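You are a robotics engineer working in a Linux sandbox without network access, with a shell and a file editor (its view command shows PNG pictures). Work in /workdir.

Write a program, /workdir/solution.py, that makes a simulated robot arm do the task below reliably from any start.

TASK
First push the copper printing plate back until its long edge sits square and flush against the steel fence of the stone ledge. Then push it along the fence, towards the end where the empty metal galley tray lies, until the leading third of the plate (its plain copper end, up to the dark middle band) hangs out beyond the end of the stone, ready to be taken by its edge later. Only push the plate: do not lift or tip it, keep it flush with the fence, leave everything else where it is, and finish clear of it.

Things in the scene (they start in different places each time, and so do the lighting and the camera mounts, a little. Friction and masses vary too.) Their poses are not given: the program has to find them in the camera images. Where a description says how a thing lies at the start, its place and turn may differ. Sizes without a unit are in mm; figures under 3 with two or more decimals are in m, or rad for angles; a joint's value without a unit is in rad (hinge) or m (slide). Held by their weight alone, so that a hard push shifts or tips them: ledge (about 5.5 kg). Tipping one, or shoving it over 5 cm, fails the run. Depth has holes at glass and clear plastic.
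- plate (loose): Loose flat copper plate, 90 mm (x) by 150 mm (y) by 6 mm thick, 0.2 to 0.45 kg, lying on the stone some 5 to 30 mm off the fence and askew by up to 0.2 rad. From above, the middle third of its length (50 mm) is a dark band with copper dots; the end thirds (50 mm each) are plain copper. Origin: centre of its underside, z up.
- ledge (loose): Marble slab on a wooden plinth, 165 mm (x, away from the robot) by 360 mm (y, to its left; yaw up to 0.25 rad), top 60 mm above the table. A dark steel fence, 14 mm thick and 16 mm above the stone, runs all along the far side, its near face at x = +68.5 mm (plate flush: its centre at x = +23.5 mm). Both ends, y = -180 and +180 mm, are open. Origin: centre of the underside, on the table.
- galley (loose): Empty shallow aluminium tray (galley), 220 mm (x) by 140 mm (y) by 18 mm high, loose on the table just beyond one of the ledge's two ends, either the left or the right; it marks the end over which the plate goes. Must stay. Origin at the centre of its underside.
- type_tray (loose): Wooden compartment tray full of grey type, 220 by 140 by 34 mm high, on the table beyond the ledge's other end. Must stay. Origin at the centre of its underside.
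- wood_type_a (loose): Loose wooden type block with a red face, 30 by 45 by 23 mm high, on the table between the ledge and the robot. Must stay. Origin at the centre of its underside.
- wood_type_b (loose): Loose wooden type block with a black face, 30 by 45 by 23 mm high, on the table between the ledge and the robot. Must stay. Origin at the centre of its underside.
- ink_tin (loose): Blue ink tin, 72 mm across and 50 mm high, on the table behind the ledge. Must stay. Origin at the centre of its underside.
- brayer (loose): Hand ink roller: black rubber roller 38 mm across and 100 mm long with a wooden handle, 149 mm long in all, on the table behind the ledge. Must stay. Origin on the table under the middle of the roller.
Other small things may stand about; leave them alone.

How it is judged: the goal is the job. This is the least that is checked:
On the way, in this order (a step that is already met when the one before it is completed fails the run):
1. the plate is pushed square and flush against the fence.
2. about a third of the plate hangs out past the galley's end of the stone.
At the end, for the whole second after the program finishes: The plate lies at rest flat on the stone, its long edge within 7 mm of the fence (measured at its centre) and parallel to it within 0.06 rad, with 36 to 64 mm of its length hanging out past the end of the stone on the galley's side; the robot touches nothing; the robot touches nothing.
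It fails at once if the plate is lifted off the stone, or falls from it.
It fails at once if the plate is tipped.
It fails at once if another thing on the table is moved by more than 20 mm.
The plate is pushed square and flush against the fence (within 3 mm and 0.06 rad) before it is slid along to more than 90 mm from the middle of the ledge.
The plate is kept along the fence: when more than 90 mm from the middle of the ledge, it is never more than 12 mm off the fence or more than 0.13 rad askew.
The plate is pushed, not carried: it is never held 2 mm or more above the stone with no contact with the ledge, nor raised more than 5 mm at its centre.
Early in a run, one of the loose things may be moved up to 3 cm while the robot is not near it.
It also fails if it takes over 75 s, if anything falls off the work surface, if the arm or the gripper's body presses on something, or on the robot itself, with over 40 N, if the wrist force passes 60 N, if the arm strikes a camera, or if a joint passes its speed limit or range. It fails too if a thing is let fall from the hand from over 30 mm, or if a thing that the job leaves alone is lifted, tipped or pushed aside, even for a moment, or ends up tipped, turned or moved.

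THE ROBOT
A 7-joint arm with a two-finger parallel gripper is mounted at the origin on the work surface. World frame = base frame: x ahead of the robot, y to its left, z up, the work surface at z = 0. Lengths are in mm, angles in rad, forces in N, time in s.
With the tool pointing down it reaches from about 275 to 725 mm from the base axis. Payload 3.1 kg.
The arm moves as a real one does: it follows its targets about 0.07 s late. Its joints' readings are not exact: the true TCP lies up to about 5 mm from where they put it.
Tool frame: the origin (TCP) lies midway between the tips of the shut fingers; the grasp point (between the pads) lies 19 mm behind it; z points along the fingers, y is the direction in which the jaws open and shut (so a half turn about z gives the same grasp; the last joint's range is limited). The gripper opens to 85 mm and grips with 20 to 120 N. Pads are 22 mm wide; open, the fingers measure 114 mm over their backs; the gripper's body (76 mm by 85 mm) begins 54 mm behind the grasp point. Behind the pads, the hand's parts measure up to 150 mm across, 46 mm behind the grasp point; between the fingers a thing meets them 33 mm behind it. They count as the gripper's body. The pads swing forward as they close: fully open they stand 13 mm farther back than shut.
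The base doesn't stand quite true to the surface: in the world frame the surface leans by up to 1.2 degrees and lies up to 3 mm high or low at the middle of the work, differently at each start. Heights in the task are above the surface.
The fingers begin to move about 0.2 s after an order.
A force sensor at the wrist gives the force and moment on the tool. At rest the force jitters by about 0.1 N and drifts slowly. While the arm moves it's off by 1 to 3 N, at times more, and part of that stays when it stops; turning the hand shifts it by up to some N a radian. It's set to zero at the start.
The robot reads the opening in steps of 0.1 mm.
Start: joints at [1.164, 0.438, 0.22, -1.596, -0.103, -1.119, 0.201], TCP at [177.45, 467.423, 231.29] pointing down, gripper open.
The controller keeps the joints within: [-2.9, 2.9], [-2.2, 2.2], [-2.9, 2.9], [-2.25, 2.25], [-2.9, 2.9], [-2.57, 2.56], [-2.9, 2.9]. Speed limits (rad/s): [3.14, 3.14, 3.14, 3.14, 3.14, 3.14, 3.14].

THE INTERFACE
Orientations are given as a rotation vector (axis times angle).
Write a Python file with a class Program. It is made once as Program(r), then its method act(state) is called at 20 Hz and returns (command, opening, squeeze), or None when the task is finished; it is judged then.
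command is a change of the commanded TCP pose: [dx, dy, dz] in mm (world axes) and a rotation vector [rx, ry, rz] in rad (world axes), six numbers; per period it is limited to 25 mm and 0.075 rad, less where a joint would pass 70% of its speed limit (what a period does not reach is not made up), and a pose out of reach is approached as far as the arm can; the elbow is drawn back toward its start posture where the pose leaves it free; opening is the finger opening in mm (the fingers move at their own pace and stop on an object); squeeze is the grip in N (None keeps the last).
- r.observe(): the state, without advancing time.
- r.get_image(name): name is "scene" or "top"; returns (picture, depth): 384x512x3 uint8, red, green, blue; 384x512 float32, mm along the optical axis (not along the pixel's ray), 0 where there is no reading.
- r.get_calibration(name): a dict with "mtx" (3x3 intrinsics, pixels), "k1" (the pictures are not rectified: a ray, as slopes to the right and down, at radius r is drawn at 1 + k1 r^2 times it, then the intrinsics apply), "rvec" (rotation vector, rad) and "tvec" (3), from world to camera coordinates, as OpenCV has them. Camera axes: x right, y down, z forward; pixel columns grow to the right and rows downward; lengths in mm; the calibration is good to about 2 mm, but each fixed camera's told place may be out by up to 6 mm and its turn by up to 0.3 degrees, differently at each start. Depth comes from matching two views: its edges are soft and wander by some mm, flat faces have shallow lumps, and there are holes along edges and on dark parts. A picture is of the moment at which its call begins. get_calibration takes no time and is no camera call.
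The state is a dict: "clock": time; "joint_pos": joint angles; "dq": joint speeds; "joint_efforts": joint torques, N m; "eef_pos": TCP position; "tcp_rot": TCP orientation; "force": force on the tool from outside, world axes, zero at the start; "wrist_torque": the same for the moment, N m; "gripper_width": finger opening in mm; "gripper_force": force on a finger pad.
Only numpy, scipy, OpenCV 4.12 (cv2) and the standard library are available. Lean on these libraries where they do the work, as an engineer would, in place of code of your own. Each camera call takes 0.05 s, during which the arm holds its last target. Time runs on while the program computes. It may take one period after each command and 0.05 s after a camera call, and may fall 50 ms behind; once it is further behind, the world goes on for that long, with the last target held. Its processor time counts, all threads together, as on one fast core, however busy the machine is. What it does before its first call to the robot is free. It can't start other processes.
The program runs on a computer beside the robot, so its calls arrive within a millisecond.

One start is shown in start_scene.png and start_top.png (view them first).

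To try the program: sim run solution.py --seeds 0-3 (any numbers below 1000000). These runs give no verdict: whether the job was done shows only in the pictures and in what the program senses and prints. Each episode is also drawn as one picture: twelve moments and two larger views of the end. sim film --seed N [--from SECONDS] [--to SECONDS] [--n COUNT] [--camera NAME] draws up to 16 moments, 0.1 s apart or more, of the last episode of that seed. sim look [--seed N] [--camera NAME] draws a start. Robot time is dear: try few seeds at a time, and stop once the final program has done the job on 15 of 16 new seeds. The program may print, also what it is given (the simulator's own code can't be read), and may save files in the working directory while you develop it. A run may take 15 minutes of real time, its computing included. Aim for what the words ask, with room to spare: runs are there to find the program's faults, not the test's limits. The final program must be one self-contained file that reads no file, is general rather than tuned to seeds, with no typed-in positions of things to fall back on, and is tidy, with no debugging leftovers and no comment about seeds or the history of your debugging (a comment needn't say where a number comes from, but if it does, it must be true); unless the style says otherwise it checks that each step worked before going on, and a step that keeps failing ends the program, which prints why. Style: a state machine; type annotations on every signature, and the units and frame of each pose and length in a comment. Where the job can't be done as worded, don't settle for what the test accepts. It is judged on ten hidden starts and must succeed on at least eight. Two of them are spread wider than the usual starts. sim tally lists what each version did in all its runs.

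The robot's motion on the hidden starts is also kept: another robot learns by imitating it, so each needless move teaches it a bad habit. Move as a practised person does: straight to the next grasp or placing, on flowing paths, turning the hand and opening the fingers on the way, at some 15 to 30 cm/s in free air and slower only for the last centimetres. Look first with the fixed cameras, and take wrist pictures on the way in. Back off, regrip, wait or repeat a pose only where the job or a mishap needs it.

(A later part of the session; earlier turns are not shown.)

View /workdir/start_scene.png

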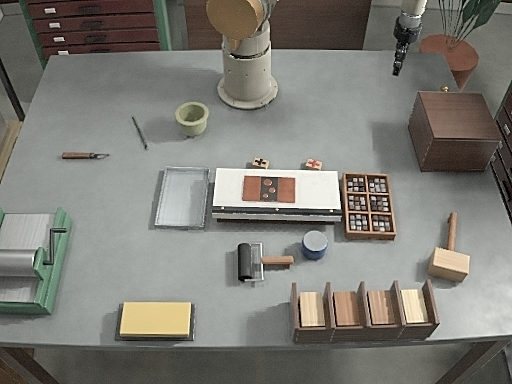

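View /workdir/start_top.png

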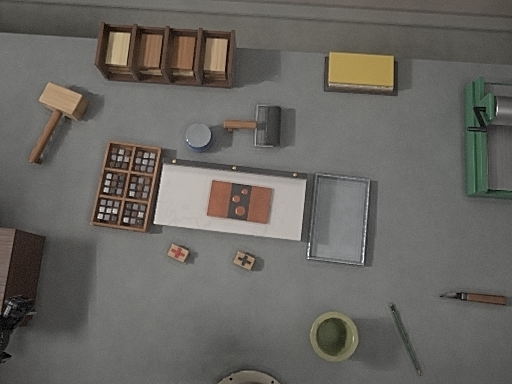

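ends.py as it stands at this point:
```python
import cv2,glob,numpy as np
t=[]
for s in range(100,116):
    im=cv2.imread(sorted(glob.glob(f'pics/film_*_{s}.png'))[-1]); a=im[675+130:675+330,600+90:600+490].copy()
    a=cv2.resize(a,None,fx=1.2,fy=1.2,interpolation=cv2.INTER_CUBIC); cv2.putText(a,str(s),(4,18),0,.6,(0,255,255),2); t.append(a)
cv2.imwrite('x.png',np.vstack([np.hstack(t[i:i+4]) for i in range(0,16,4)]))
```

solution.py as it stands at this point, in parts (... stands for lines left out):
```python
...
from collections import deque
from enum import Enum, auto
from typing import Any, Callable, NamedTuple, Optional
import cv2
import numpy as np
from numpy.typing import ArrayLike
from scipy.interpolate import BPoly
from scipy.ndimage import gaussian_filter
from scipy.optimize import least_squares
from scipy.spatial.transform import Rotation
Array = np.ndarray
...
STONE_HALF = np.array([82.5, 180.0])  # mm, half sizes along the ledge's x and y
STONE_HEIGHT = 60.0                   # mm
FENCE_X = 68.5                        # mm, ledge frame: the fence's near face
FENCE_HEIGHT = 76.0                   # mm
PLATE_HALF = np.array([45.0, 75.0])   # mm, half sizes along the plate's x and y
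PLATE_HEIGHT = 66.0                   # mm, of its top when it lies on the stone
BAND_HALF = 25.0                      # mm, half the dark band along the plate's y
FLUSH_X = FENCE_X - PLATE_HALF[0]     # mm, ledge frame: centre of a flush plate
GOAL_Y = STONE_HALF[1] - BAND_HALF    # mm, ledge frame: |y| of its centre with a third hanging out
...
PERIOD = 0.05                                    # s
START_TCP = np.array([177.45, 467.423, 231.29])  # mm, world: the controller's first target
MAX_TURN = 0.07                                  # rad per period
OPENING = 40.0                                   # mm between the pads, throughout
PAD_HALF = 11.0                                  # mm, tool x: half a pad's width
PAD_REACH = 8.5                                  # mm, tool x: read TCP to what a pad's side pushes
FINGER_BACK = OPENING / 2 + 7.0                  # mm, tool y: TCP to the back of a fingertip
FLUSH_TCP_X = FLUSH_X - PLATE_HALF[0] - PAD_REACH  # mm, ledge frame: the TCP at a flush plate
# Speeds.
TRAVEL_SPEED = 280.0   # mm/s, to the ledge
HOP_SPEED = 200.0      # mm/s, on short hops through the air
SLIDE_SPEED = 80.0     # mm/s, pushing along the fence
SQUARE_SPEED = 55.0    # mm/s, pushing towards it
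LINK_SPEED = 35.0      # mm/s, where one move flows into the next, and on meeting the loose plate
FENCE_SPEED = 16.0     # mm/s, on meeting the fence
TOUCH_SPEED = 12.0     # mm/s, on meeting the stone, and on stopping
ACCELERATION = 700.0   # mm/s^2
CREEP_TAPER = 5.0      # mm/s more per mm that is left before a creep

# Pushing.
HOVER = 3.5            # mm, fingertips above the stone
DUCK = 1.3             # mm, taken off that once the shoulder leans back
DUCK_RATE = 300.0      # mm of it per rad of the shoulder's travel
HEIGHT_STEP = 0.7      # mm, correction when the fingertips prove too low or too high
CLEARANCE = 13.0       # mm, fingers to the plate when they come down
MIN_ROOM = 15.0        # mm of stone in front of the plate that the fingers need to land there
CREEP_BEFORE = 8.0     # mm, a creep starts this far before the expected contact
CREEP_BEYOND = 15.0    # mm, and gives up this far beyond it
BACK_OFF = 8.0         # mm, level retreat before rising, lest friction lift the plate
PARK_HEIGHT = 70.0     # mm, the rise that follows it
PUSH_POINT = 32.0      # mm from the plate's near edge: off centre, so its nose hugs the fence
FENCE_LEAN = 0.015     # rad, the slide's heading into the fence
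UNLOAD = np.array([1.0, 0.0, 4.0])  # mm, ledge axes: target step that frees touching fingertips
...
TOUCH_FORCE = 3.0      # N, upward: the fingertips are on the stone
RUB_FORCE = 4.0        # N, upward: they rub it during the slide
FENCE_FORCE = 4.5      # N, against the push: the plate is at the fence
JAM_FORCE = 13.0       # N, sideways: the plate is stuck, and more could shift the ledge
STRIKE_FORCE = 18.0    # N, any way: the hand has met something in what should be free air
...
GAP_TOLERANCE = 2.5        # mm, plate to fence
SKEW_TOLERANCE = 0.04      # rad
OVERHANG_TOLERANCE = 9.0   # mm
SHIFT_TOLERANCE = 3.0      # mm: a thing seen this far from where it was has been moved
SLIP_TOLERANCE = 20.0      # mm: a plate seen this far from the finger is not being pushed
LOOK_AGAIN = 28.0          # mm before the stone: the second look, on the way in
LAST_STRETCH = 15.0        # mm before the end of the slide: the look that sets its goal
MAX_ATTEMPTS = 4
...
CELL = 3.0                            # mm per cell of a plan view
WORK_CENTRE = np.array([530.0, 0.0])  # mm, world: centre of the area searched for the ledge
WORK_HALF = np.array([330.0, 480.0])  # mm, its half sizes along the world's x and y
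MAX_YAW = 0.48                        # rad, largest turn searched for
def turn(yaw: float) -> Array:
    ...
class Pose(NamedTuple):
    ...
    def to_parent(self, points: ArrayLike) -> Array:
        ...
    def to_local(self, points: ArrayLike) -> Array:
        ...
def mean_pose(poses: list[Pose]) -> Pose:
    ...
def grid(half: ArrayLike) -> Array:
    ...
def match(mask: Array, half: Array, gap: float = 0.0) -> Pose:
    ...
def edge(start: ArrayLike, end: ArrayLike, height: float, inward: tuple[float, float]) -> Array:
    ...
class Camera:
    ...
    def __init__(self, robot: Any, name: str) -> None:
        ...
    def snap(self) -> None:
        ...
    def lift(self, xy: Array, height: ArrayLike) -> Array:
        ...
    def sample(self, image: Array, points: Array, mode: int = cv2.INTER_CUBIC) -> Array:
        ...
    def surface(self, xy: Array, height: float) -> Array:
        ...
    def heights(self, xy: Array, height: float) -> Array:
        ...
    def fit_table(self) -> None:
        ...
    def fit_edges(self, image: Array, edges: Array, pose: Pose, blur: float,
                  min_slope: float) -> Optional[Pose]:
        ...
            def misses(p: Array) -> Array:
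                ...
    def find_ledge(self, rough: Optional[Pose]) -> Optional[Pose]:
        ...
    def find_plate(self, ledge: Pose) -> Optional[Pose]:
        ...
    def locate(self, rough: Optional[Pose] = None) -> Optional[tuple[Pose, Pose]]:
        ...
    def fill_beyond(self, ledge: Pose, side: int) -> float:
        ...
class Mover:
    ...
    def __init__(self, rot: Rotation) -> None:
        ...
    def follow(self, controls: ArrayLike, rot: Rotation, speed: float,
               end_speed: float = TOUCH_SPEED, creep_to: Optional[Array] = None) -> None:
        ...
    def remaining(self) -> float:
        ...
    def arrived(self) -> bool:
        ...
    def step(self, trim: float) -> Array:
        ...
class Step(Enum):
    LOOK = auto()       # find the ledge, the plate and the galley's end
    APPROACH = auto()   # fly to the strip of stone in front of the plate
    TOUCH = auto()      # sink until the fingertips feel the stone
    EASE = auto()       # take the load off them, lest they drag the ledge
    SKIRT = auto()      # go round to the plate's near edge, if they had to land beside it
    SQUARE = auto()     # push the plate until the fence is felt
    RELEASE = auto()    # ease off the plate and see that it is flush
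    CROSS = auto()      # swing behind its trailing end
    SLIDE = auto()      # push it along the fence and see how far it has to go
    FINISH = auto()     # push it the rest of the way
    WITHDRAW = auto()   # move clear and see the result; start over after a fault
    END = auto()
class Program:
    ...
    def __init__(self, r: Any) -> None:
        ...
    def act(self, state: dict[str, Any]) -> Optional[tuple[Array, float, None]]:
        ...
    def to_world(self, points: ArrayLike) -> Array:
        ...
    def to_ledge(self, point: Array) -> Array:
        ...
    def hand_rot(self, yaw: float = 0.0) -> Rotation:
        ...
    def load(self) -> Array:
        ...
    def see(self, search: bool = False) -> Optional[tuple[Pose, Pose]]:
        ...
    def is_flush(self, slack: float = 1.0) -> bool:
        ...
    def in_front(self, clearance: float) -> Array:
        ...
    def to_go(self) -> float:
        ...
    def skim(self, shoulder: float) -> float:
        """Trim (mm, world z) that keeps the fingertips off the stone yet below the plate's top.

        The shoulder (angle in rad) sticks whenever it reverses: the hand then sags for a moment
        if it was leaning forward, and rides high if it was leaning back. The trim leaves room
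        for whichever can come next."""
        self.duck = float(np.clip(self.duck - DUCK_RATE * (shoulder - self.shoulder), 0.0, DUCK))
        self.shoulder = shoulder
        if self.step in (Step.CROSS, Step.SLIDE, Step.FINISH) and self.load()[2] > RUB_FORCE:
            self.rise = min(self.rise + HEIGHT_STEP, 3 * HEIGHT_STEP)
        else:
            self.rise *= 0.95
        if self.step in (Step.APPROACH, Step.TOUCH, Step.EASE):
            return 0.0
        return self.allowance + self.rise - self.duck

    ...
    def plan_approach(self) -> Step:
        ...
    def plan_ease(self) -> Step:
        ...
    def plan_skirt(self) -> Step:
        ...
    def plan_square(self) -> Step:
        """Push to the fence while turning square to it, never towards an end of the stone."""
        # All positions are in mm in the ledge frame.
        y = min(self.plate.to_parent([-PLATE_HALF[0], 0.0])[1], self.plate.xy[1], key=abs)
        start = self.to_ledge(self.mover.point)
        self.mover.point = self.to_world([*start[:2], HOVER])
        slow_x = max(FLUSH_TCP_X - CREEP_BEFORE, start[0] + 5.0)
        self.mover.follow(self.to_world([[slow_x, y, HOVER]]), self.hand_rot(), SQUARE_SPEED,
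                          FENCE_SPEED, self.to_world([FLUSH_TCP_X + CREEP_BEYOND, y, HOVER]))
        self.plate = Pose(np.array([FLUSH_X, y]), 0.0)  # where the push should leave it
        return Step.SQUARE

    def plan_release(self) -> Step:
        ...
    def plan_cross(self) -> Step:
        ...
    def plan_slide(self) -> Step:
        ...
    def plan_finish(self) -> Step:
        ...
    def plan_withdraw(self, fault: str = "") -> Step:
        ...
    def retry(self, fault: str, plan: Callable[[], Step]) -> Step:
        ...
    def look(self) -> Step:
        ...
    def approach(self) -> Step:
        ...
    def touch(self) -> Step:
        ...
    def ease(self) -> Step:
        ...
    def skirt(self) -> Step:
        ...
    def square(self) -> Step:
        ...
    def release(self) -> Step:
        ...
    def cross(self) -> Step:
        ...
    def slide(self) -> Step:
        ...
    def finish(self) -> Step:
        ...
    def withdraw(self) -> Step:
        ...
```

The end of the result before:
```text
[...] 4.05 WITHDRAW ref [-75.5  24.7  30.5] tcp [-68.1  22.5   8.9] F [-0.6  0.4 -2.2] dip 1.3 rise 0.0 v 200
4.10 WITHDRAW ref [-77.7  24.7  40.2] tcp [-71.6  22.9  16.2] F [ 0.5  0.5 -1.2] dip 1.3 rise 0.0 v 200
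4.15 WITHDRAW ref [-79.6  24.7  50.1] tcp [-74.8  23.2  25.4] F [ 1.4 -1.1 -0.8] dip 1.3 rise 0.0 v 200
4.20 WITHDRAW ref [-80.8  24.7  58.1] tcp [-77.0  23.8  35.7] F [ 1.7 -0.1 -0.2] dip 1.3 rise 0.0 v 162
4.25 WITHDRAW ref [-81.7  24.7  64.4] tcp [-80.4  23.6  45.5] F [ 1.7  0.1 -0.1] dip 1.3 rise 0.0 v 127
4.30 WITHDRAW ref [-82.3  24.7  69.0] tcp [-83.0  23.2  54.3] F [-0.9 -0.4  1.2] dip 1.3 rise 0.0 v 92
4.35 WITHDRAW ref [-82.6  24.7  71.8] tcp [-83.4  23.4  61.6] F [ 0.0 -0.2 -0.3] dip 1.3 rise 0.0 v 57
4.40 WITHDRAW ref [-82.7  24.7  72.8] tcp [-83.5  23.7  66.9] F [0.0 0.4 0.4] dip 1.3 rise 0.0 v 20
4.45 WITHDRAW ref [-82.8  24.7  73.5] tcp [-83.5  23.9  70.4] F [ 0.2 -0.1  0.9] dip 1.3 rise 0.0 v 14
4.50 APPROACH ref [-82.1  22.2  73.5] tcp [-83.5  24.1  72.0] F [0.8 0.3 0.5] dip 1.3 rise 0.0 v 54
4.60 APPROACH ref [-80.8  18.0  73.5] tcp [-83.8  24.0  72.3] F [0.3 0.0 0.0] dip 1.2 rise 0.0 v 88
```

```bash
cd /workdir; python3 - <<'E'
import pickle,numpy as np
for id in ('14452','9729'):
  L=pickle.load(open(f'runs/{id}.pkl','rb'))['log']; print(id)
  for l in [l for l in L if l['step'] in('CROSS','SLIDE','FINISH')][18::2]: print('%.2f %-6s y %.0f z %.1f duck %.1f q2 %.1f q4 %.1f tau2 %.0f'%(l['t'],l['step'],l['tcp'][1],l['tcp'][2],l['dip'],*(1000*l['st']['joint_pos'][[1,3]]),l['st']['joint_efforts'][1]))
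E
```

```text
14452
6.75 CROSS  y 113 z 14.9 duck 0.0 q2 679.0 q4 -1799.1 tau2 -48
6.85 CROSS  y 113 z 6.6 duck 0.0 q2 697.6 q4 -1796.5 tau2 -64
6.95 CROSS  y 112 z 3.1 duck 0.0 q2 704.4 q4 -1796.4 tau2 -62
7.05 CROSS  y 108 z 3.3 duck 0.2 q2 703.9 q4 -1796.2 tau2 -63
7.15 CROSS  y 103 z 3.0 duck 0.1 q2 704.0 q4 -1796.2 tau2 -68
7.25 CROSS  y 100 z 2.9 duck 0.1 q2 704.2 q4 -1795.3 tau2 -72
7.35 CROSS  y 96 z 2.7 duck 0.1 q2 704.1 q4 -1795.0 tau2 -78
7.45 CROSS  y 93 z 2.6 duck 0.1 q2 704.1 q4 -1794.7 tau2 -83
7.55 SLIDE  y 89 z 2.5 duck 0.1 q2 704.1 q4 -1794.4 tau2 -88
7.65 SLIDE  y 84 z 2.5 duck 0.1 q2 704.2 q4 -1792.3 tau2 -85
7.75 SLIDE  y 75 z 3.3 duck 0.1 q2 704.1 q4 -1787.6 tau2 -80
7.85 SLIDE  y 66 z 3.9 duck 0.1 q2 704.2 q4 -1783.4 tau2 -69
7.95 SLIDE  y 58 z 4.5 duck 0.1 q2 704.2 q4 -1778.8 tau2 -54
8.05 SLIDE  y 50 z 5.3 duck 0.0 q2 704.3 q4 -1773.6 tau2 -42
8.15 SLIDE  y 42 z 4.9 duck 0.0 q2 707.0 q4 -1767.8 tau2 -46
8.25 SLIDE  y 35 z 4.3 duck 0.0 q2 710.3 q4 -1761.8 tau2 -48
8.35 SLIDE  y 27 z 3.8 duck 0.0 q2 713.5 q4 -1755.3 tau2 -48
8.45 SLIDE  y 19 z 3.7 duck 0.0 q2 716.3 q4 -1748.3 tau2 -48
8.55 SLIDE  y 11 z 3.6 duck 0.0 q2 719.2 q4 -1740.9 tau2 -48
8.65 SLIDE  y 3 z 3.5 duck 0.0 q2 722.1 q4 -1733.0 tau2 -48
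8.75 SLIDE  y -5 z 3.5 duck 0.0 q2 725.2 q4 -1724.7 tau2 -48
8.85 SLIDE  y -13 z 3.5 duck 0.0 q2 728.5 q4 -1716.0 tau2 -49
8.95 SLIDE  y -21 z 3.4 duck 0.0 q2 732.0 q4 -1706.8 tau2 -49
9.05 SLIDE  y -29 z 3.4 duck 0.0 q2 735.7 q4 -1697.3 tau2 -50
9.20 FINISH y -39 z 3.4 duck 0.0 q2 740.3 q4 -1686.0 tau2 -55
9.30 FINISH y -40 z 3.4 duck 0.0 q2 740.6 q4 -1684.1 tau2 -49
9.40 FINISH y -43 z 3.5 duck 0.0 q2 741.9 q4 -1680.1 tau2 -51
9.50 FINISH y -47 z 3.5 duck 0.0 q2 743.6 q4 -1675.7 tau2 -51
9.60 FINISH y -51 z 3.5 duck 0.0 q2 745.2 q4 -1671.4 tau2 -51
9729
6.50 CROSS  y 187 z 14.8 duck 0.0 q2 836.7 q4 -1370.5 tau2 -72
6.60 CROSS  y 186 z 6.5 duck 0.0 q2 852.2 q4 -1367.5 tau2 -81
6.70 CROSS  y 187 z 4.3 duck 0.0 q2 855.9 q4 -1367.3 tau2 -80
6.80 CROSS  y 181 z 3.9 duck 0.1 q2 855.5 q4 -1370.5 tau2 -95
6.90 CROSS  y 177 z 2.1 duck 0.1 q2 855.5 q4 -1377.1 tau2 -115
7.00 CROSS  y 173 z 1.1 duck 0.3 q2 855.0 q4 -1381.9 tau2 -122
7.10 CROSS  y 169 z 1.8 duck 1.2 q2 852.0 q4 -1386.1 tau2 -114
7.20 CROSS  y 166 z 1.8 duck 1.3 q2 850.0 q4 -1390.5 tau2 -115
7.30 SLIDE  y 162 z 1.8 duck 1.3 q2 848.5 q4 -1394.4 tau2 -118
7.40 SLIDE  y 158 z 1.8 duck 1.3 q2 846.0 q4 -1399.7 tau2 -116
7.50 SLIDE  y 148 z 2.1 duck 1.3 q2 843.1 q4 -1405.9 tau2 -115
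7.60 SLIDE  y 139 z 2.3 duck 1.3 q2 840.7 q4 -1411.3 tau2 -115
7.70 SLIDE  y 131 z 2.3 duck 1.3 q2 838.5 q4 -1416.3 tau2 -115
7.80 SLIDE  y 124 z 2.3 duck 1.3 q2 836.7 q4 -1420.7 tau2 -114
7.90 SLIDE  y 116 z 2.2 duck 1.3 q2 835.1 q4 -1424.7 tau2 -114
8.00 SLIDE  y 108 z 2.2 duck 1.3 q2 833.7 q4 -1428.3 tau2 -114
8.10 SLIDE  y 100 z 2.2 duck 1.3 q2 832.5 q4 -1431.4 tau2 -114
8.20 SLIDE  y 92 z 2.2 duck 1.3 q2 831.5 q4 -1434.0 tau2 -114
8.30 SLIDE  y 84 z 2.2 duck 1.3 q2 830.6 q4 -1436.2 tau2 -114
8.40 SLIDE  y 76 z 2.2 duck 1.3 q2 830.0 q4 -1437.9 tau2 -114
8.50 SLIDE  y 68 z 2.2 duck 1.3 q2 829.6 q4 -1439.2 tau2 -114
8.60 SLIDE  y 60 z 2.2 duck 1.3 q2 829.4 q4 -1440.0 tau2 -114
8.70 SLIDE  y 52 z 2.2 duck 1.3 q2 829.3 q4 -1440.4 tau2 -113
8.80 SLIDE  y 44 z 2.2 duck 1.3 q2 829.4 q4 -1440.5 tau2 -111
8.90 SLIDE  y 36 z 2.3 duck 1.3 q2 829.4 q4 -1440.5 tau2 -107
9.00 SLIDE  y 28 z 2.4 duck 1.3 q2 829.4 q4 -1440.5 tau2 -101
9.10 SLIDE  y 20 z 2.5 duck 1.3 q2 829.4 q4 -1440.4 tau2 -91
9.20 SLIDE  y 12 z 2.7 duck 1.3 q2 829.4 q4 -1439.8 tau2 -78
9.30 SLIDE  y 4 z 3.8 duck 1.3 q2 829.3 q4 -1436.0 tau2 -61
9.40 SLIDE  y -4 z 4.6 duck 1.1 q2 830.0 q4 -1431.9 tau2 -55
9.50 SLIDE  y -12 z 3.9 duck 0.2 q2 832.9 q4 -1428.1 tau2 -61
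9.60 SLIDE  y -20 z 3.8 duck 0.0 q2 834.9 q4 -1424.1 tau2 -60
9.70 SLIDE  y -28 z 3.9 duck 0.0 q2 836.7 q4 -1419.7 tau2 -58
9.85 FINISH y -39 z 3.7 duck 0.0 q2 839.9 q4 -1414.0 tau2 -63
9.95 FINISH y -40 z 3.5 duck 0.0 q2 840.4 q4 -1413.5 tau2 -59
10.05 FINISH y -42 z 3.5 duck 0.0 q2 841.1 q4 -1411.6 tau2 -60
10.15 FINISH y -46 z 3.5 duck 0.0 q2 842.1 q4 -1409.6 tau2 -60
10.25 FINISH y -50 z 3.5 duck 0.0 q2 843.1 q4 -1407.6 tau2 -60
```

```bash
cd /workdir; python3 - <<'E'
s=open('solution.py').read()
def rep(a,b,n=1):
    global s
    assert s.count(a)==n,(s.count(a),a); s=s.replace(a,b)
rep("""        if self.step in (Step.CROSS, Step.SLIDE, Step.FINISH) and self.load()[2] > RUB_FORCE:
""","""        sliding = self.step in (Step.CROSS, Step.SLIDE, Step.FINISH)
        if sliding and self.load()[2] > RUB_FORCE:
""")
rep("""        if self.step in (Step.APPROACH, Step.TOUCH, Step.EASE):
            return 0.0
        return self.allowance + self.rise - self.duck
""","""        return self.allowance + self.rise - (self.duck if sliding else 0.0)
""")
rep("""it was leaning back. The trim leaves room
        for whichever can come next.""","""it was leaning back. On the long slide the
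        trim leaves room for whichever can come next.""")
rep("DUCK = 1.3             # mm, taken off that once the shoulder leans back","DUCK = 1.1             # mm, taken off that in the slide once the shoulder leans back")
rep("TOUCH_SPEED = 12.0","TOUCH_SPEED = 10.0")
open('solution.py','w').write(s)
E
awk 'length>100{print FILENAME": "FNR}' solution.py; python3 mkdev.py; sim run dev.py --seeds 114,108 | grep -v -e drawn -e printed: -e ' id '| cut -c1-200; python3 show.py -n 2
```

```text
seed 114: ran (11.5 s)
  peaks (forces smoothed over 0.04 s; joint_speed as a share of its limit): {'wrist_N': 15.67, 'joint_speed': 0.22}
    Done: the plate is 0.5 mm off the fence, 0.004 rad askew and hangs out by 50.7 mm.
seed 108: ran (12.0 s)
  peaks (forces smoothed over 0.04 s; joint_speed as a share of its limit): {'wrist_N': 13.96, 'joint_speed': 0.26}
    Done: the plate is -0.0 mm off the fence, 0.009 rad askew and hangs out by 50.0 mm.
2 run
3025 L [424.2  97.2] 0.01 P [-1.4 15.9] -0.27 s-1 T 10.2 | dz -2.1 (sc-top 7.3) dx 5.4 dy -2.9 | Ftouch 14 Ffence 6 cross 3 slideFz 0.6 Fxy 2.5 wdFz 1.4| hsq 0.8..5.4 hsl 2.3..2.7 rise 0.0 cpu 52
      APPR:(-1.2 15.4 -0.271; ledge moved 0.0) RELE:(23.7 18.2 -0.009; ledge moved 0.1) SLID:(23.5 -140.2 -0.007; ledge moved 0.6) WITH:(23.0 -155.7 0.004; ledge moved 0.6)
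14718 L [460.9 -31.6] 0.20 P [-2.0 10.3] 0.02 s-1 T 10.7 | dz -0.7 (sc-top 2.1) dx 7.4 dy -1.0 | Ftouch 15 Ffence 6 cross 3 slideFz 1.7 Fxy 2.7 wdFz 1.2| hsq 3.5..4.1 hsl 1.8..4.4 rise 0.0 cpu 58
      APPR:(-2.2 10.2 0.023; ledge moved 0.1) RELE:(23.9 9.7 -0.001; ledge moved 0.1) SLID:(24.3 -138.0 -0.001; ledge moved 0.6) WITH:(23.5 -155.0 0.009; ledge moved 0.5)
```

```bash
cd /workdir; python3 - <<'E'
s=open('solution.py').read()
def rep(a,b,n=1):
    global s
    assert s.count(a)==n,(s.count(a),a); s=s.replace(a,b)
rep('''        """Push to the fence while turning square to it, never towards an end of the stone."""
        # All positions are in mm in the ledge frame.
        y = min(self.plate.to_parent([-PLATE_HALF[0], 0.0])[1], self.plate.xy[1], key=abs)
        start = self.to_ledge(self.mover.point)
''','''        """Push straight to the fence while turning square to it.

        Near an end of the stone the push slants, so that the plate gets no nearer to that end."""
        start = self.to_ledge(self.mover.point)  # mm, ledge frame, as are y and slow_x
        limit = max(abs(self.plate.xy[1]), MIDDLE_HALF)  # mm
        y = np.clip(start[1], -limit, limit)
''')
rep("CREEP_BEFORE = 8.0 ","MIDDLE_HALF = 70.0     # mm, ledge frame: within this |y| the plate may drift as it is squared\nCREEP_BEFORE = 8.0 ")
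open('solution.py','w').write(s)
E
awk 'length>100{print FILENAME": "FNR}' solution.py; python3 mkdev.py; sim run dev.py --seeds 114 | grep -v -e drawn -e printed: -e ' id '| cut -c1-200; python3 show.py -n 1; sim run solution.py --seeds 200-207 | grep -v -e drawn -e printed: | cut -c1-200
```

```text
seed 114: ran (11.4 s)
  peaks (forces smoothed over 0.04 s; joint_speed as a share of its limit): {'wrist_N': 13.15, 'joint_speed': 0.22}
    Done: the plate is 0.2 mm off the fence, 0.006 rad askew and hangs out by 50.5 mm.
1 run
3025 L [424.2  97.2] 0.01 P [-1.4 15.9] -0.27 s-1 T 10.1 | dz -2.1 (sc-top 7.3) dx 4.5 dy -3.1 | Ftouch 14 Ffence 6 cross 3 slideFz 0.8 Fxy 2.7 wdFz 1.2| hsq 0.6..5.1 hsl 2.3..2.7 rise 0.0 cpu 52
      APPR:(-1.2 15.4 -0.271; ledge moved 0.0) RELE:(23.0 25.9 -0.017; ledge moved 0.1) SLID:(23.5 -140.8 -0.002; ledge moved 0.6) WITH:(23.3 -155.5 0.006; ledge moved 0.5)
seed 200: ran (12.2 s)
  peaks (forces smoothed over 0.04 s; joint_speed as a share of its limit): {'wrist_N': 14.43, 'joint_speed': 0.19}
    Done: the plate is 0.8 mm off the fence, -0.011 rad askew and hangs out by 51.0 mm.
seed 201: ran (10.75 s, 0.05 s of it while the program computed)
  peaks (forces smoothed over 0.04 s; joint_speed as a share of its limit): {'wrist_N': 16.18, 'joint_speed': 0.18}
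    Done: the plate is 0.2 mm off the fence, -0.010 rad askew and hangs out by 49.8 mm.
seed 202: ran (10.8 s)
  peaks (forces smoothed over 0.04 s; joint_speed as a share of its limit): {'wrist_N': 18.2, 'joint_speed': 0.2}
    Done: the plate is 0.0 mm off the fence, 0.007 rad askew and hangs out by 49.8 mm.
seed 203: ran (12.35 s)
  peaks (forces smoothed over 0.04 s; joint_speed as a share of its limit): {'wrist_N': 14.47, 'joint_speed': 0.2}
    Done: the plate is -0.6 mm off the fence, 0.005 rad askew and hangs out by 51.0 mm.
seed 204: ran (12.15 s)
  peaks (forces smoothed over 0.04 s; joint_speed as a share of its limit): {'wrist_N': 20.14, 'joint_speed': 0.27}
    Done: the plate is 0.4 mm off the fence, 0.009 rad askew and hangs out by 50.0 mm.
seed 205: ran (11.45 s)
  peaks (forces smoothed over 0.04 s; joint_speed as a share of its limit): {'wrist_N': 14.27, 'joint_speed': 0.17}
    Done: the plate is -0.2 mm off the fence, 0.000 rad askew and hangs out by 51.0 mm.
seed 206: ran (11.4 s)
  peaks (forces smoothed over 0.04 s; joint_speed as a share of its limit): {'wrist_N': 11.28, 'joint_speed': 0.23}
    Done: the plate is 0.4 mm off the fence, 0.013 rad askew and hangs out by 50.8 mm.
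seed 207: ran (12.6 s)
  peaks (forces smoothed over 0.04 s; joint_speed as a share of its limit): {'wrist_N': 15.64, 'joint_speed': 0.26}
    Done: the plate is -0.2 mm off the fence, 0.008 rad askew and hangs out by 50.5 mm.
8 run
```

```bash
cd /workdir; python3 - <<'E'
import pickle,numpy as np,glob
np.set_printoptions(precision=1,suppress=True,floatmode='fixed',linewidth=200)
L=pickle.load(open('runs/3025.pkl','rb'))['log']
for l in [l for l in L if l['step'] in('SQUARE',)][:30]: print('%.2f'%l['t'],l['tcp'],1000*l['st']['joint_pos'],'tau2 %.0f'%l['st']['joint_efforts'][1],'turn %.2f'%(l['cmd'][5]*20))
for f in glob.glob('runs/*.pkl'):
    L=pickle.load(open(f,'rb'))['log']; sq=[l for l in L if l['step']=='SQUARE'][6:]
    print(f[5:],'skew %.2f'%L[0]['plate'][1],'r %.0f'%np.hypot(*sq[0]['st']['eef_pos'][:2]),'dq2 first .4s %.1f'%(1000*(sq[8]['st']['joint_pos'][1]-sq[0]['st']['joint_pos'][1])),'tau2 min %.0f'%min(l['st']['joint_efforts'][1] for l in sq[:14]))
E
```

```text
3.65 [-65.6  33.6   0.3] [  598.6   645.4  -119.4 -2041.2   114.0  -456.7   663.7] tau2 -94 turn 0.14
3.70 [-66.9  32.1   1.4] [  598.0   642.5  -120.1 -2042.0   111.7  -462.8   664.4] tau2 -69 turn 0.49
3.75 [-65.7  31.9   1.6] [  594.5   642.4  -118.0 -2039.9   107.8  -464.9   661.3] tau2 -68 turn 0.75
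3.80 [-62.8  32.1   1.3] [  586.2   643.3  -111.1 -2035.5    98.9  -467.1   644.8] tau2 -83 turn 0.90
3.85 [-58.7  32.8   1.5] [  575.2   642.4  -100.9 -2031.0    85.0  -469.0   620.6] tau2 -94 turn 0.95
3.90 [-56.0  32.9   0.9] [  562.3   641.9   -88.1 -2029.2    68.8  -470.6   590.1] tau2 -96 turn 0.89
3.95 [-53.5  32.7   0.7] [  548.6   639.9   -74.8 -2028.9    51.9  -472.5   556.9] tau2 -94 turn 0.73
4.00 [-51.5  32.3   0.6] [  535.3   637.7   -61.8 -2028.8    35.8  -475.1   524.8] tau2 -88 turn 0.41
4.05 [-48.8  32.2   0.6] [  523.1   636.2   -50.5 -2027.3    21.8  -477.4   497.7] tau2 -85 turn 0.15
4.10 [-46.3  32.0   0.6] [  513.6   635.6   -42.4 -2024.4    12.0  -480.4   480.1] tau2 -85 turn 0.01
4.15 [-44.3  31.9   0.7] [  507.5   636.0   -38.0 -2020.7     6.9  -483.5   470.6] tau2 -84 turn -0.00
4.20 [-42.1  32.2   1.4] [  504.4   635.8   -36.4 -2016.2     4.8  -486.4   467.1] tau2 -82 turn 0.00
4.25 [-40.1  32.7   2.0] [  502.9   635.6   -35.8 -2012.0     3.5  -488.8   465.9] tau2 -82 turn 0.00
4.30 [-38.8  33.0   2.4] [  501.8   635.8   -35.1 -2008.9     2.3  -490.9   465.5] tau2 -82 turn 0.00
4.35 [-37.9  33.3   2.7] [  500.9   635.7   -34.2 -2006.7     1.3  -492.7   465.3] tau2 -81 turn 0.00
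4.40 [-37.2  33.5   2.9] [  499.7   635.8   -33.2 -2004.7     0.2  -494.4   465.3] tau2 -78 turn 0.00
4.45 [-36.3  33.7   3.2] [  498.3   635.7   -32.2 -2002.7    -0.9  -496.1   465.3] tau2 -75 turn 0.00
4.50 [-35.2  33.9   3.5] [  496.7   635.7   -31.3 -2000.4    -2.1  -497.5   465.3] tau2 -71 turn 0.00
4.55 [-34.1  34.0   3.8] [  495.0   635.8   -30.3 -1998.2    -3.2  -499.0   465.3] tau2 -66 turn 0.00
4.60 [-33.1  34.1   4.0] [  493.4   635.7   -29.3 -1996.0    -4.3  -500.4   465.3] tau2 -60 turn 0.00
4.65 [-32.1  34.2   4.3] [  491.7   635.8   -28.4 -1993.9    -5.4  -501.8   465.3] tau2 -54 turn 0.00
4.70 [-31.1  34.2   4.6] [  490.0   635.8   -27.4 -1991.9    -6.5  -503.3   465.3] tau2 -46 turn 0.00
4.75 [-30.1  34.3   4.8] [  488.3   635.8   -26.4 -1989.9    -7.7  -504.7   465.3] tau2 -38 turn 0.00
4.80 [-29.1  34.3   5.1] [  486.6   635.8   -25.5 -1987.8    -8.8  -506.1   465.3] tau2 -34 turn 0.00
4.85 [-28.3  34.3   5.0] [  485.0   636.6   -24.5 -1985.8   -10.0  -507.4   465.3] tau2 -35 turn 0.00
4.90 [-27.7  34.2   4.8] [  483.4   637.9   -23.5 -1983.8   -11.2  -509.0   465.3] tau2 -38 turn 0.00
4.95 [-27.1  34.0   4.6] [  481.8   639.0   -22.6 -1981.7   -12.3  -510.6   465.4] tau2 -38 turn 0.00
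5.00 [-26.5  33.9   4.4] [  480.2   640.1   -21.7 -1979.7   -13.5  -512.3   465.4] tau2 -38 turn 0.00
5.05 [-25.9  33.7   4.3] [  478.6   641.0   -20.8 -1977.8   -14.7  -514.0   465.3] tau2 -38 turn 0.00
50634.pkl skew 0.09 r 504 dq2 first .4s 4.1 tau2 min -57
20074.pkl skew -0.03 r 401 dq2 first .4s 10.7 tau2 min -42
14718.pkl skew 0.02 r 408 dq2 first .4s 15.7 tau2 min -43
53831.pkl skew -0.06 r 480 dq2 first .4s 11.2 tau2 min -50
14452.pkl skew 0.10 r 445 dq2 first .4s 12.8 tau2 min -50
40403.pkl skew -0.10 r 422 dq2 first .4s 12.6 tau2 min -44
10219.pkl skew -0.04 r 428 dq2 first .4s 19.3 tau2 min -47
29543.pkl skew 0.09 r 472 dq2 first .4s 29.6 tau2 min -50
35138.pkl skew 0.11 r 432 dq2 first .4s 27.7 tau2 min -47
9729.pkl skew 0.12 r 520 dq2 first .4s 24.2 tau2 min -57
28778.pkl skew 0.01 r 426 dq2 first .4s 21.2 tau2 min -47
12573.pkl skew -0.07 r 468 dq2 first .4s 19.4 tau2 min -51
33509.pkl skew -0.14 r 406 dq2 first .4s 11.6 tau2 min -41
15732.pkl skew -0.02 r 387 dq2 first .4s 13.5 tau2 min -40
11416.pkl skew -0.04 r 474 dq2 first .4s 13.1 tau2 min -51
41058.pkl skew 0.02 r 466 dq2 first .4s 12.2 tau2 min -52
3025.pkl skew -0.27 r 392 dq2 first .4s -4.2 tau2 min -94
```

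```bash
cd /workdir; python3 - <<'E'
s=open('solution.py').read()
def rep(a,b,n=1):
    global s
    assert s.count(a)==n,(s.count(a),a); s=s.replace(a,b)
rep("""        self.mover.follow(self.to_world([[slow_x, y, HOVER]]), self.hand_rot(), SQUARE_SPEED,
""","""        skew = max(abs(self.plate.yaw), SKEW_TOLERANCE)  # rad
        speed = np.clip(SQUARE_TURN * (slow_x - start[0]) / skew, FENCE_SPEED, SQUARE_SPEED)
        self.mover.follow(self.to_world([[slow_x, y, HOVER]]), self.hand_rot(), speed,
""")
rep("ACCELERATION = 700.0 ","SQUARE_TURN = 0.25     # rad/s, squaring: a faster turn swings the elbow and the hand sags\nACCELERATION = 700.0 ")
open('solution.py','w').write(s)
E
awk 'length>100{print FILENAME": "FNR}' solution.py; python3 mkdev.py; sim run dev.py --seeds 114 | grep -v -e drawn -e printed: -e ' id '| cut -c1-200; python3 show.py -n 1
```

```text
seed 114: ran (11.9 s)
  peaks (forces smoothed over 0.04 s; joint_speed as a share of its limit): {'wrist_N': 14.77, 'joint_speed': 0.22}
    Done: the plate is 0.3 mm off the fence, 0.005 rad askew and hangs out by 50.9 mm.
1 run
3025 L [424.2  97.2] 0.01 P [-1.4 15.9] -0.27 s-1 T 10.6 | dz -2.1 (sc-top 7.3) dx 4.4 dy -2.9 | Ftouch 14 Ffence 6 cross 2 slideFz 1.0 Fxy 2.4 wdFz 0.8| hsq 2.0..5.5 hsl 2.3..2.7 rise 0.0 cpu 51
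      APPR:(-1.2 15.4 -0.271; ledge moved 0.0) RELE:(22.7 26.2 -0.021; ledge moved 0.0) SLID:(23.5 -140.3 -0.005; ledge moved 0.6) WITH:(23.2 -155.9 0.005; ledge moved 0.6)
```

```bash
cd /workdir; sim run solution.py --seeds 300-307 | grep -v -e drawn -e printed: | cut -c1-200; sim run solution.py --seeds 308-315 | grep -v -e drawn -e printed: | cut -c1-200; sed -i 's/range(100,116)/range(300,316)/' ends.py; python3 ends.py; sim film --seed 305 --from 1 --to 11.5 --n 16 --camera scene; sim tally | tail -6
```

View /workdir/x.png

```text
seed 300: ran (12.45 s)
  peaks (forces smoothed over 0.04 s; joint_speed as a share of its limit): {'wrist_N': 16.55, 'joint_speed': 0.25}
    Done: the plate is -0.2 mm off the fence, 0.002 rad askew and hangs out by 49.7 mm.
seed 301: ran (11.4 s)
  peaks (forces smoothed over 0.04 s; joint_speed as a share of its limit): {'wrist_N': 15.29, 'joint_speed': 0.26}
    Done: the plate is 0.3 mm off the fence, 0.000 rad askew and hangs out by 49.7 mm.
seed 302: ran (11.6 s, 0.05 s of it while the program computed)
  peaks (forces smoothed over 0.04 s; joint_speed as a share of its limit): {'wrist_N': 16.14, 'joint_speed': 0.26}
    Done: the plate is -0.3 mm off the fence, -0.001 rad askew and hangs out by 50.0 mm.
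seed 303: ran (12.15 s)
  peaks (forces smoothed over 0.04 s; joint_speed as a share of its limit): {'wrist_N': 15.18, 'joint_speed': 0.24}
    Done: the plate is -0.1 mm off the fence, 0.003 rad askew and hangs out by 50.7 mm.
seed 304: ran (11.05 s)
  peaks (forces smoothed over 0.04 s; joint_speed as a share of its limit): {'wrist_N': 18.68, 'joint_speed': 0.23}
    Done: the plate is 0.3 mm off the fence, -0.001 rad askew and hangs out by 50.3 mm.
seed 305: ran (12.1 s)
  peaks (forces smoothed over 0.04 s; joint_speed as a share of its limit): {'wrist_N': 16.77, 'joint_speed': 0.18}
    Done: the plate is 0.8 mm off the fence, 0.003 rad askew and hangs out by 50.7 mm.
seed 306: ran (11.4 s)
  peaks (forces smoothed over 0.04 s; joint_speed as a share of its limit): {'wrist_N': 17.89, 'joint_speed': 0.2}
    Done: the plate is 0.3 mm off the fence, 0.003 rad askew and hangs out by 50.3 mm.
seed 307: ran (11.8 s)
  peaks (forces smoothed over 0.04 s; joint_speed as a share of its limit): {'wrist_N': 15.37, 'joint_speed': 0.23}
    Done: the plate is 0.2 mm off the fence, 0.005 rad askew and hangs out by 49.6 mm.
8 run
seed 308: ran (11.25 s)
  peaks (forces smoothed over 0.04 s; joint_speed as a share of its limit): {'wrist_N': 19.92, 'joint_speed': 0.32}
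    Done: the plate is -0.5 mm off the fence, 0.002 rad askew and hangs out by 50.5 mm.
seed 309: ran (11.25 s)
  peaks (forces smoothed over 0.04 s; joint_speed as a share of its limit): {'wrist_N': 20.0, 'joint_speed': 0.27}
    Done: the plate is -0.5 mm off the fence, -0.004 rad askew and hangs out by 49.2 mm.
seed 310: ran (11.4 s)
  peaks (forces smoothed over 0.04 s; joint_speed as a share of its limit): {'wrist_N': 12.0, 'joint_speed': 0.21}
    Done: the plate is 0.1 mm off the fence, 0.006 rad askew and hangs out by 51.1 mm.
seed 311: ran (12.2 s)
  peaks (forces smoothed over 0.04 s; joint_speed as a share of its limit): {'wrist_N': 17.18, 'joint_speed': 0.19}
    Done: the plate is -0.0 mm off the fence, 0.005 rad askew and hangs out by 49.4 mm.
seed 312: ran (11.25 s)
  peaks (forces smoothed over 0.04 s; joint_speed as a share of its limit): {'wrist_N': 10.4, 'joint_speed': 0.21}
    Done: the plate is -0.4 mm off the fence, -0.005 rad askew and hangs out by 50.1 mm.
seed 313: ran (12.15 s)
  peaks (forces smoothed over 0.04 s; joint_speed as a share of its limit): {'wrist_N': 15.64, 'joint_speed': 0.18}
    Done: the plate is -0.4 mm off the fence, 0.001 rad askew and hangs out by 50.6 mm.
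seed 314: ran (11.3 s)
  peaks (forces smoothed over 0.04 s; joint_speed as a share of its limit): {'wrist_N': 15.14, 'joint_speed': 0.2}
    Done: the plate is -0.0 mm off the fence, -0.002 rad askew and hangs out by 50.0 mm.
seed 315: ran (11.55 s)
  peaks (forces smoothed over 0.04 s; joint_speed as a share of its limit): {'wrist_N': 14.87, 'joint_speed': 0.21}
    Done: the plate is 0.4 mm off the fence, 0.012 rad askew and hangs out by 51.8 mm.
8 run
picture: /workdir/pics/part_1_305.png
version 10, dev.py: 8 runs, on seeds 0-1,4,7,13,103,108,114; peak wrist force 39 N, highest fall 0 mm, largest shift of a thing to be left alone 0 mm
version 11, dev.py: 2 runs, on seeds 108,114; peak wrist force 16 N, highest fall 0 mm, largest shift of a thing to be left alone 0 mm
version 12, dev.py: 1 runs, on seeds 114; peak wrist force 13 N, highest fall 0 mm, largest shift of a thing to be left alone 0 mm
version 13, solution.py: 8 runs, on seeds 200-207; peak wrist force 20 N, highest fall 0 mm, largest shift of a thing to be left alone 0 mm
version 14, dev.py: 1 runs, on seeds 114; peak wrist force 15 N, highest fall 0 mm, largest shift of a thing to be left alone 0 mm
version 15, solution.py as it stands: 16 runs, on seeds 300-315; peak wrist force 20 N, highest fall 0 mm, largest shift of a thing to be left alone 0 mm
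```

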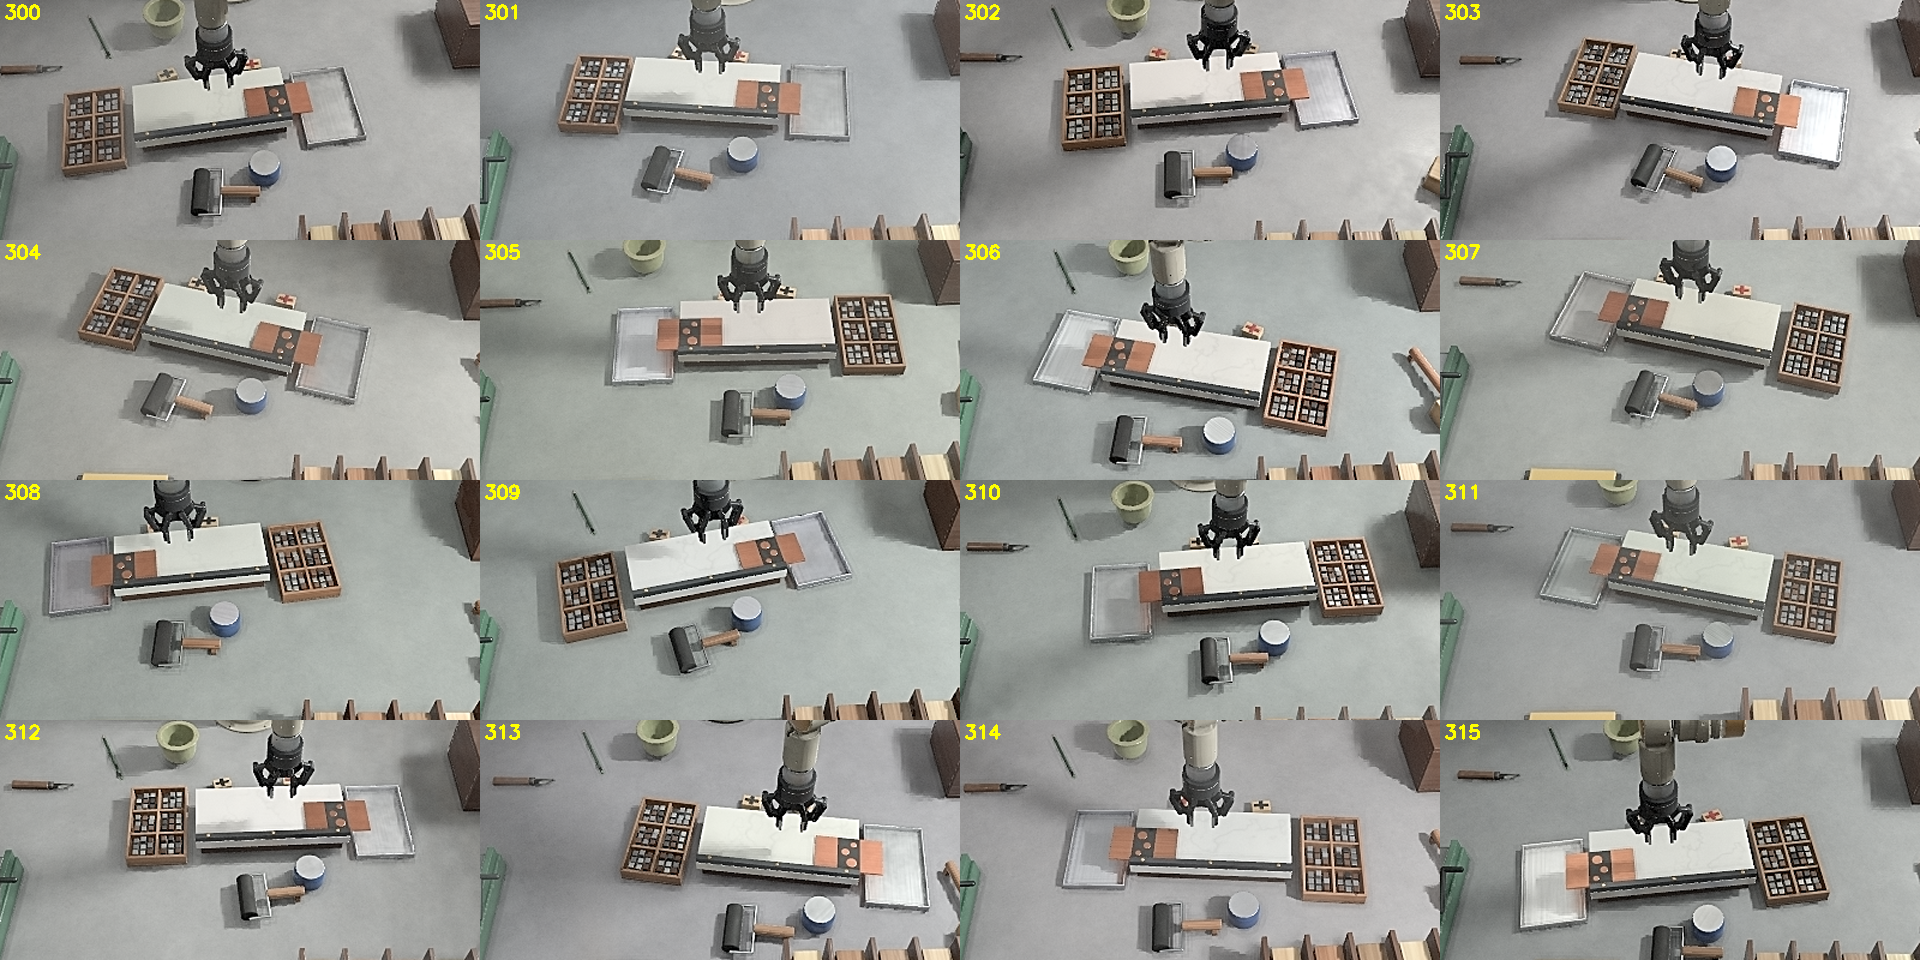

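View /workdir/pics/part_1_305.png

```bash
cd /workdir; python3 - <<'E'
import ast,re
s=open('solution.py').read(); t=ast.parse(s)
print('unannotated',[f.name for f in ast.walk(t) if isinstance(f,ast.FunctionDef) and (f.returns is None or any(a.annotation is None and a.arg!='self' for a in f.args.args))])
print('unused consts',[c for c in re.findall(r'^([A-Z_]+) =',s,re.M) if len(re.findall(r'\b'+c+r'\b',s))<2], 'lines',s.count('\n'), re.findall(r'(?i)seed|open\(|pickle|dbg',s))
E
sed -n 1,100p solution.py; mkdir -p dev && mv probe.py exp1.py vision_part.py dev.py mkdev.py inj.py show.py stress.py ends.py kin.py j.py j2.py l1.py l2.py t1.py t2.py tt.py pv.py pz.py v1.py o.txt x.png o_*.png dep.png exp1.pkl data runs dev/; ls
```

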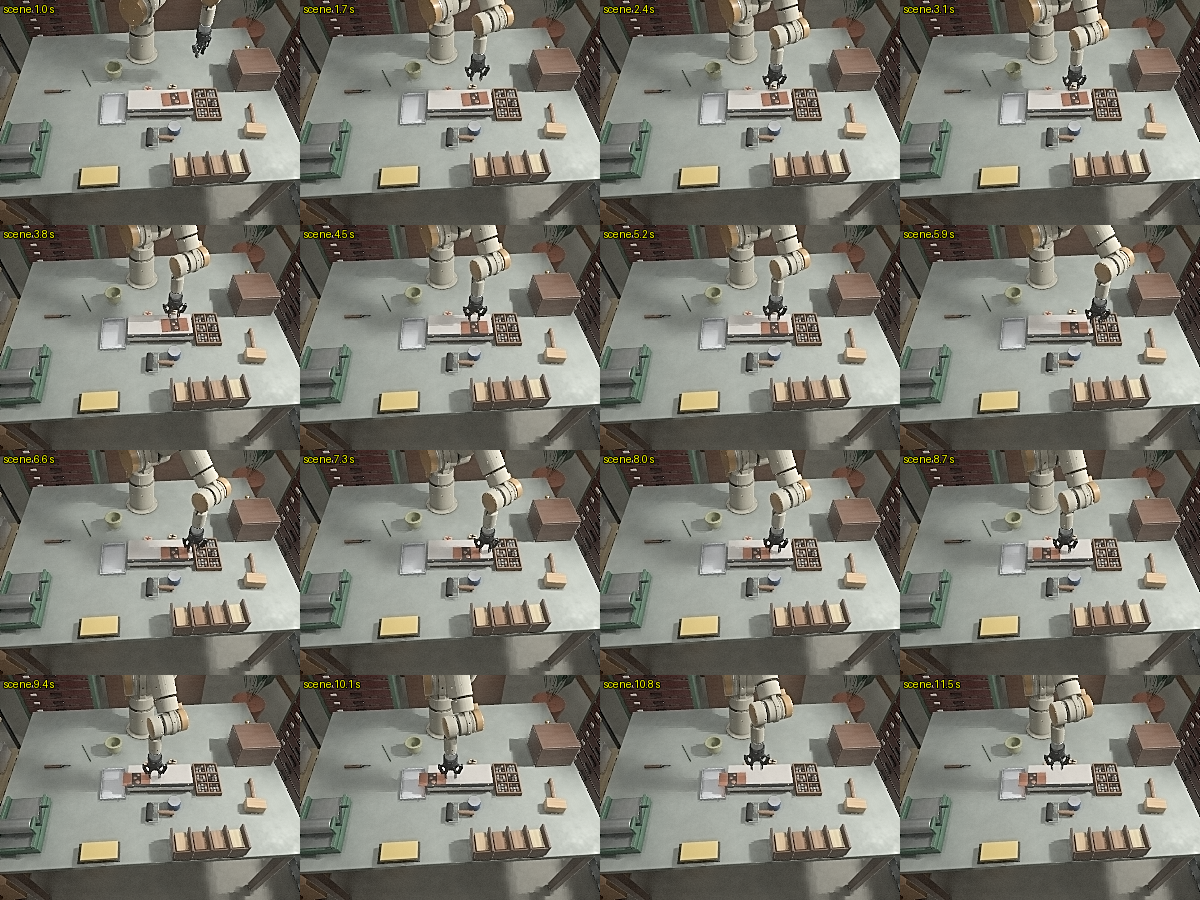

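```text
unannotated []
unused consts [] lines 739 []
"""Push a printing plate flush against the ledge's fence, then along it until a third overhangs.

The hand points down with its fingers half open. It finds the stone's height by touch, squares
the plate with both fingertips until it feels the fence, swings behind the plate's trailing end
and slides it with the back of one finger. The cameras check each step.

Units are mm, rad, N and s throughout. Frames:
  world  the robot's base: x ahead, y to the left, z up.
  ledge  the ledge's centre: x towards the fence, y along it to the left, z up from the stone.
  plate  the plate's centre: x across it, y along it.
A "height" is measured from the table, which leans a little in the world frame.
"""

from collections import deque
from enum import Enum, auto
from typing import Any, Callable, NamedTuple, Optional

import cv2
import numpy as np
from numpy.typing import ArrayLike
from scipy.interpolate import BPoly
from scipy.ndimage import gaussian_filter
from scipy.optimize import least_squares
from scipy.spatial.transform import Rotation

Array = np.ndarray

# The things.
STONE_HALF = np.array([82.5, 180.0])  # mm, half sizes along the ledge's x and y
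STONE_HEIGHT = 60.0                   # mm
FENCE_X = 68.5                        # mm, ledge frame: the fence's near face
FENCE_HEIGHT = 76.0                   # mm
PLATE_HALF = np.array([45.0, 75.0])   # mm, half sizes along the plate's x and y
PLATE_HEIGHT = 66.0                   # mm, of its top when it lies on the stone
BAND_HALF = 25.0                      # mm, half the dark band along the plate's y
FLUSH_X = FENCE_X - PLATE_HALF[0]     # mm, ledge frame: centre of a flush plate
GOAL_Y = STONE_HALF[1] - BAND_HALF    # mm, ledge frame: |y| of its centre with a third hanging out

# The robot.
PERIOD = 0.05                                    # s
START_TCP = np.array([177.45, 467.423, 231.29])  # mm, world: the controller's first target
MAX_TURN = 0.07                                  # rad per period
OPENING = 40.0                                   # mm between the pads, throughout
PAD_HALF = 11.0                                  # mm, tool x: half a pad's width
PAD_REACH = 8.5                                  # mm, tool x: read TCP to what a pad's side pushes
FINGER_BACK = OPENING / 2 + 7.0                  # mm, tool y: TCP to the back of a fingertip
FLUSH_TCP_X = FLUSH_X - PLATE_HALF[0] - PAD_REACH  # mm, ledge frame: the TCP at a flush plate

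# Speeds.
TRAVEL_SPEED = 280.0   # mm/s, to the ledge
HOP_SPEED = 200.0      # mm/s, on short hops through the air
SLIDE_SPEED = 80.0     # mm/s, pushing along the fence
SQUARE_SPEED = 55.0    # mm/s, pushing towards it
LINK_SPEED = 35.0      # mm/s, where one move flows into the next, and on meeting the loose plate
FENCE_SPEED = 16.0     # mm/s, on meeting the fence
TOUCH_SPEED = 10.0     # mm/s, on meeting the stone, and on stopping
SQUARE_TURN = 0.25     # rad/s, squaring: a faster turn swings the elbow and the hand sags
ACCELERATION = 700.0   # mm/s^2
CREEP_TAPER = 5.0      # mm/s more per mm that is left before a creep

# Pushing.
HOVER = 3.5            # mm, fingertips above the stone
DUCK = 1.1             # mm, taken off that in the slide once the shoulder leans back
DUCK_RATE = 300.0      # mm of it per rad of the shoulder's travel
HEIGHT_STEP = 0.7      # mm, correction when the fingertips prove too low or too high
CLEARANCE = 13.0       # mm, fingers to the plate when they come down
MIN_ROOM = 15.0        # mm of stone in front of the plate that the fingers need to land there
MIDDLE_HALF = 70.0     # mm, ledge frame: within this |y| the plate may drift as it is squared
CREEP_BEFORE = 8.0     # mm, a creep starts this far before the expected contact
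CREEP_BEYOND = 15.0    # mm, and gives up this far beyond it
BACK_OFF = 8.0         # mm, level retreat before rising, lest friction lift the plate
PARK_HEIGHT = 70.0     # mm, the rise that follows it
PUSH_POINT = 32.0      # mm from the plate's near edge: off centre, so its nose hugs the fence
FENCE_LEAN = 0.015     # rad, the slide's heading into the fence
UNLOAD = np.array([1.0, 0.0, 4.0])  # mm, ledge axes: target step that frees touching fingertips

# Forces.
TOUCH_FORCE = 3.0      # N, upward: the fingertips are on the stone
RUB_FORCE = 4.0        # N, upward: they rub it during the slide
FENCE_FORCE = 4.5      # N, against the push: the plate is at the fence
JAM_FORCE = 13.0       # N, sideways: the plate is stuck, and more could shift the ledge
STRIKE_FORCE = 18.0    # N, any way: the hand has met something in what should be free air

# Checks.
GAP_TOLERANCE = 2.5        # mm, plate to fence
SKEW_TOLERANCE = 0.04      # rad
OVERHANG_TOLERANCE = 9.0   # mm
SHIFT_TOLERANCE = 3.0      # mm: a thing seen this far from where it was has been moved
SLIP_TOLERANCE = 20.0      # mm: a plate seen this far from the finger is not being pushed
LOOK_AGAIN = 28.0          # mm before the stone: the second look, on the way in
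LAST_STRETCH = 15.0        # mm before the end of the slide: the look that sets its goal
MAX_ATTEMPTS = 4

# Vision.
CELL = 3.0                            # mm per cell of a plan view
WORK_CENTRE = np.array([530.0, 0.0])  # mm, world: centre of the area searched for the ledge
WORK_HALF = np.array([330.0, 480.0])  # mm, its half sizes along the world's x and y
MAX_YAW = 0.48                        # rad, largest turn searched for


dev
pics
solution.py
start_scene.png
start_top.png
```

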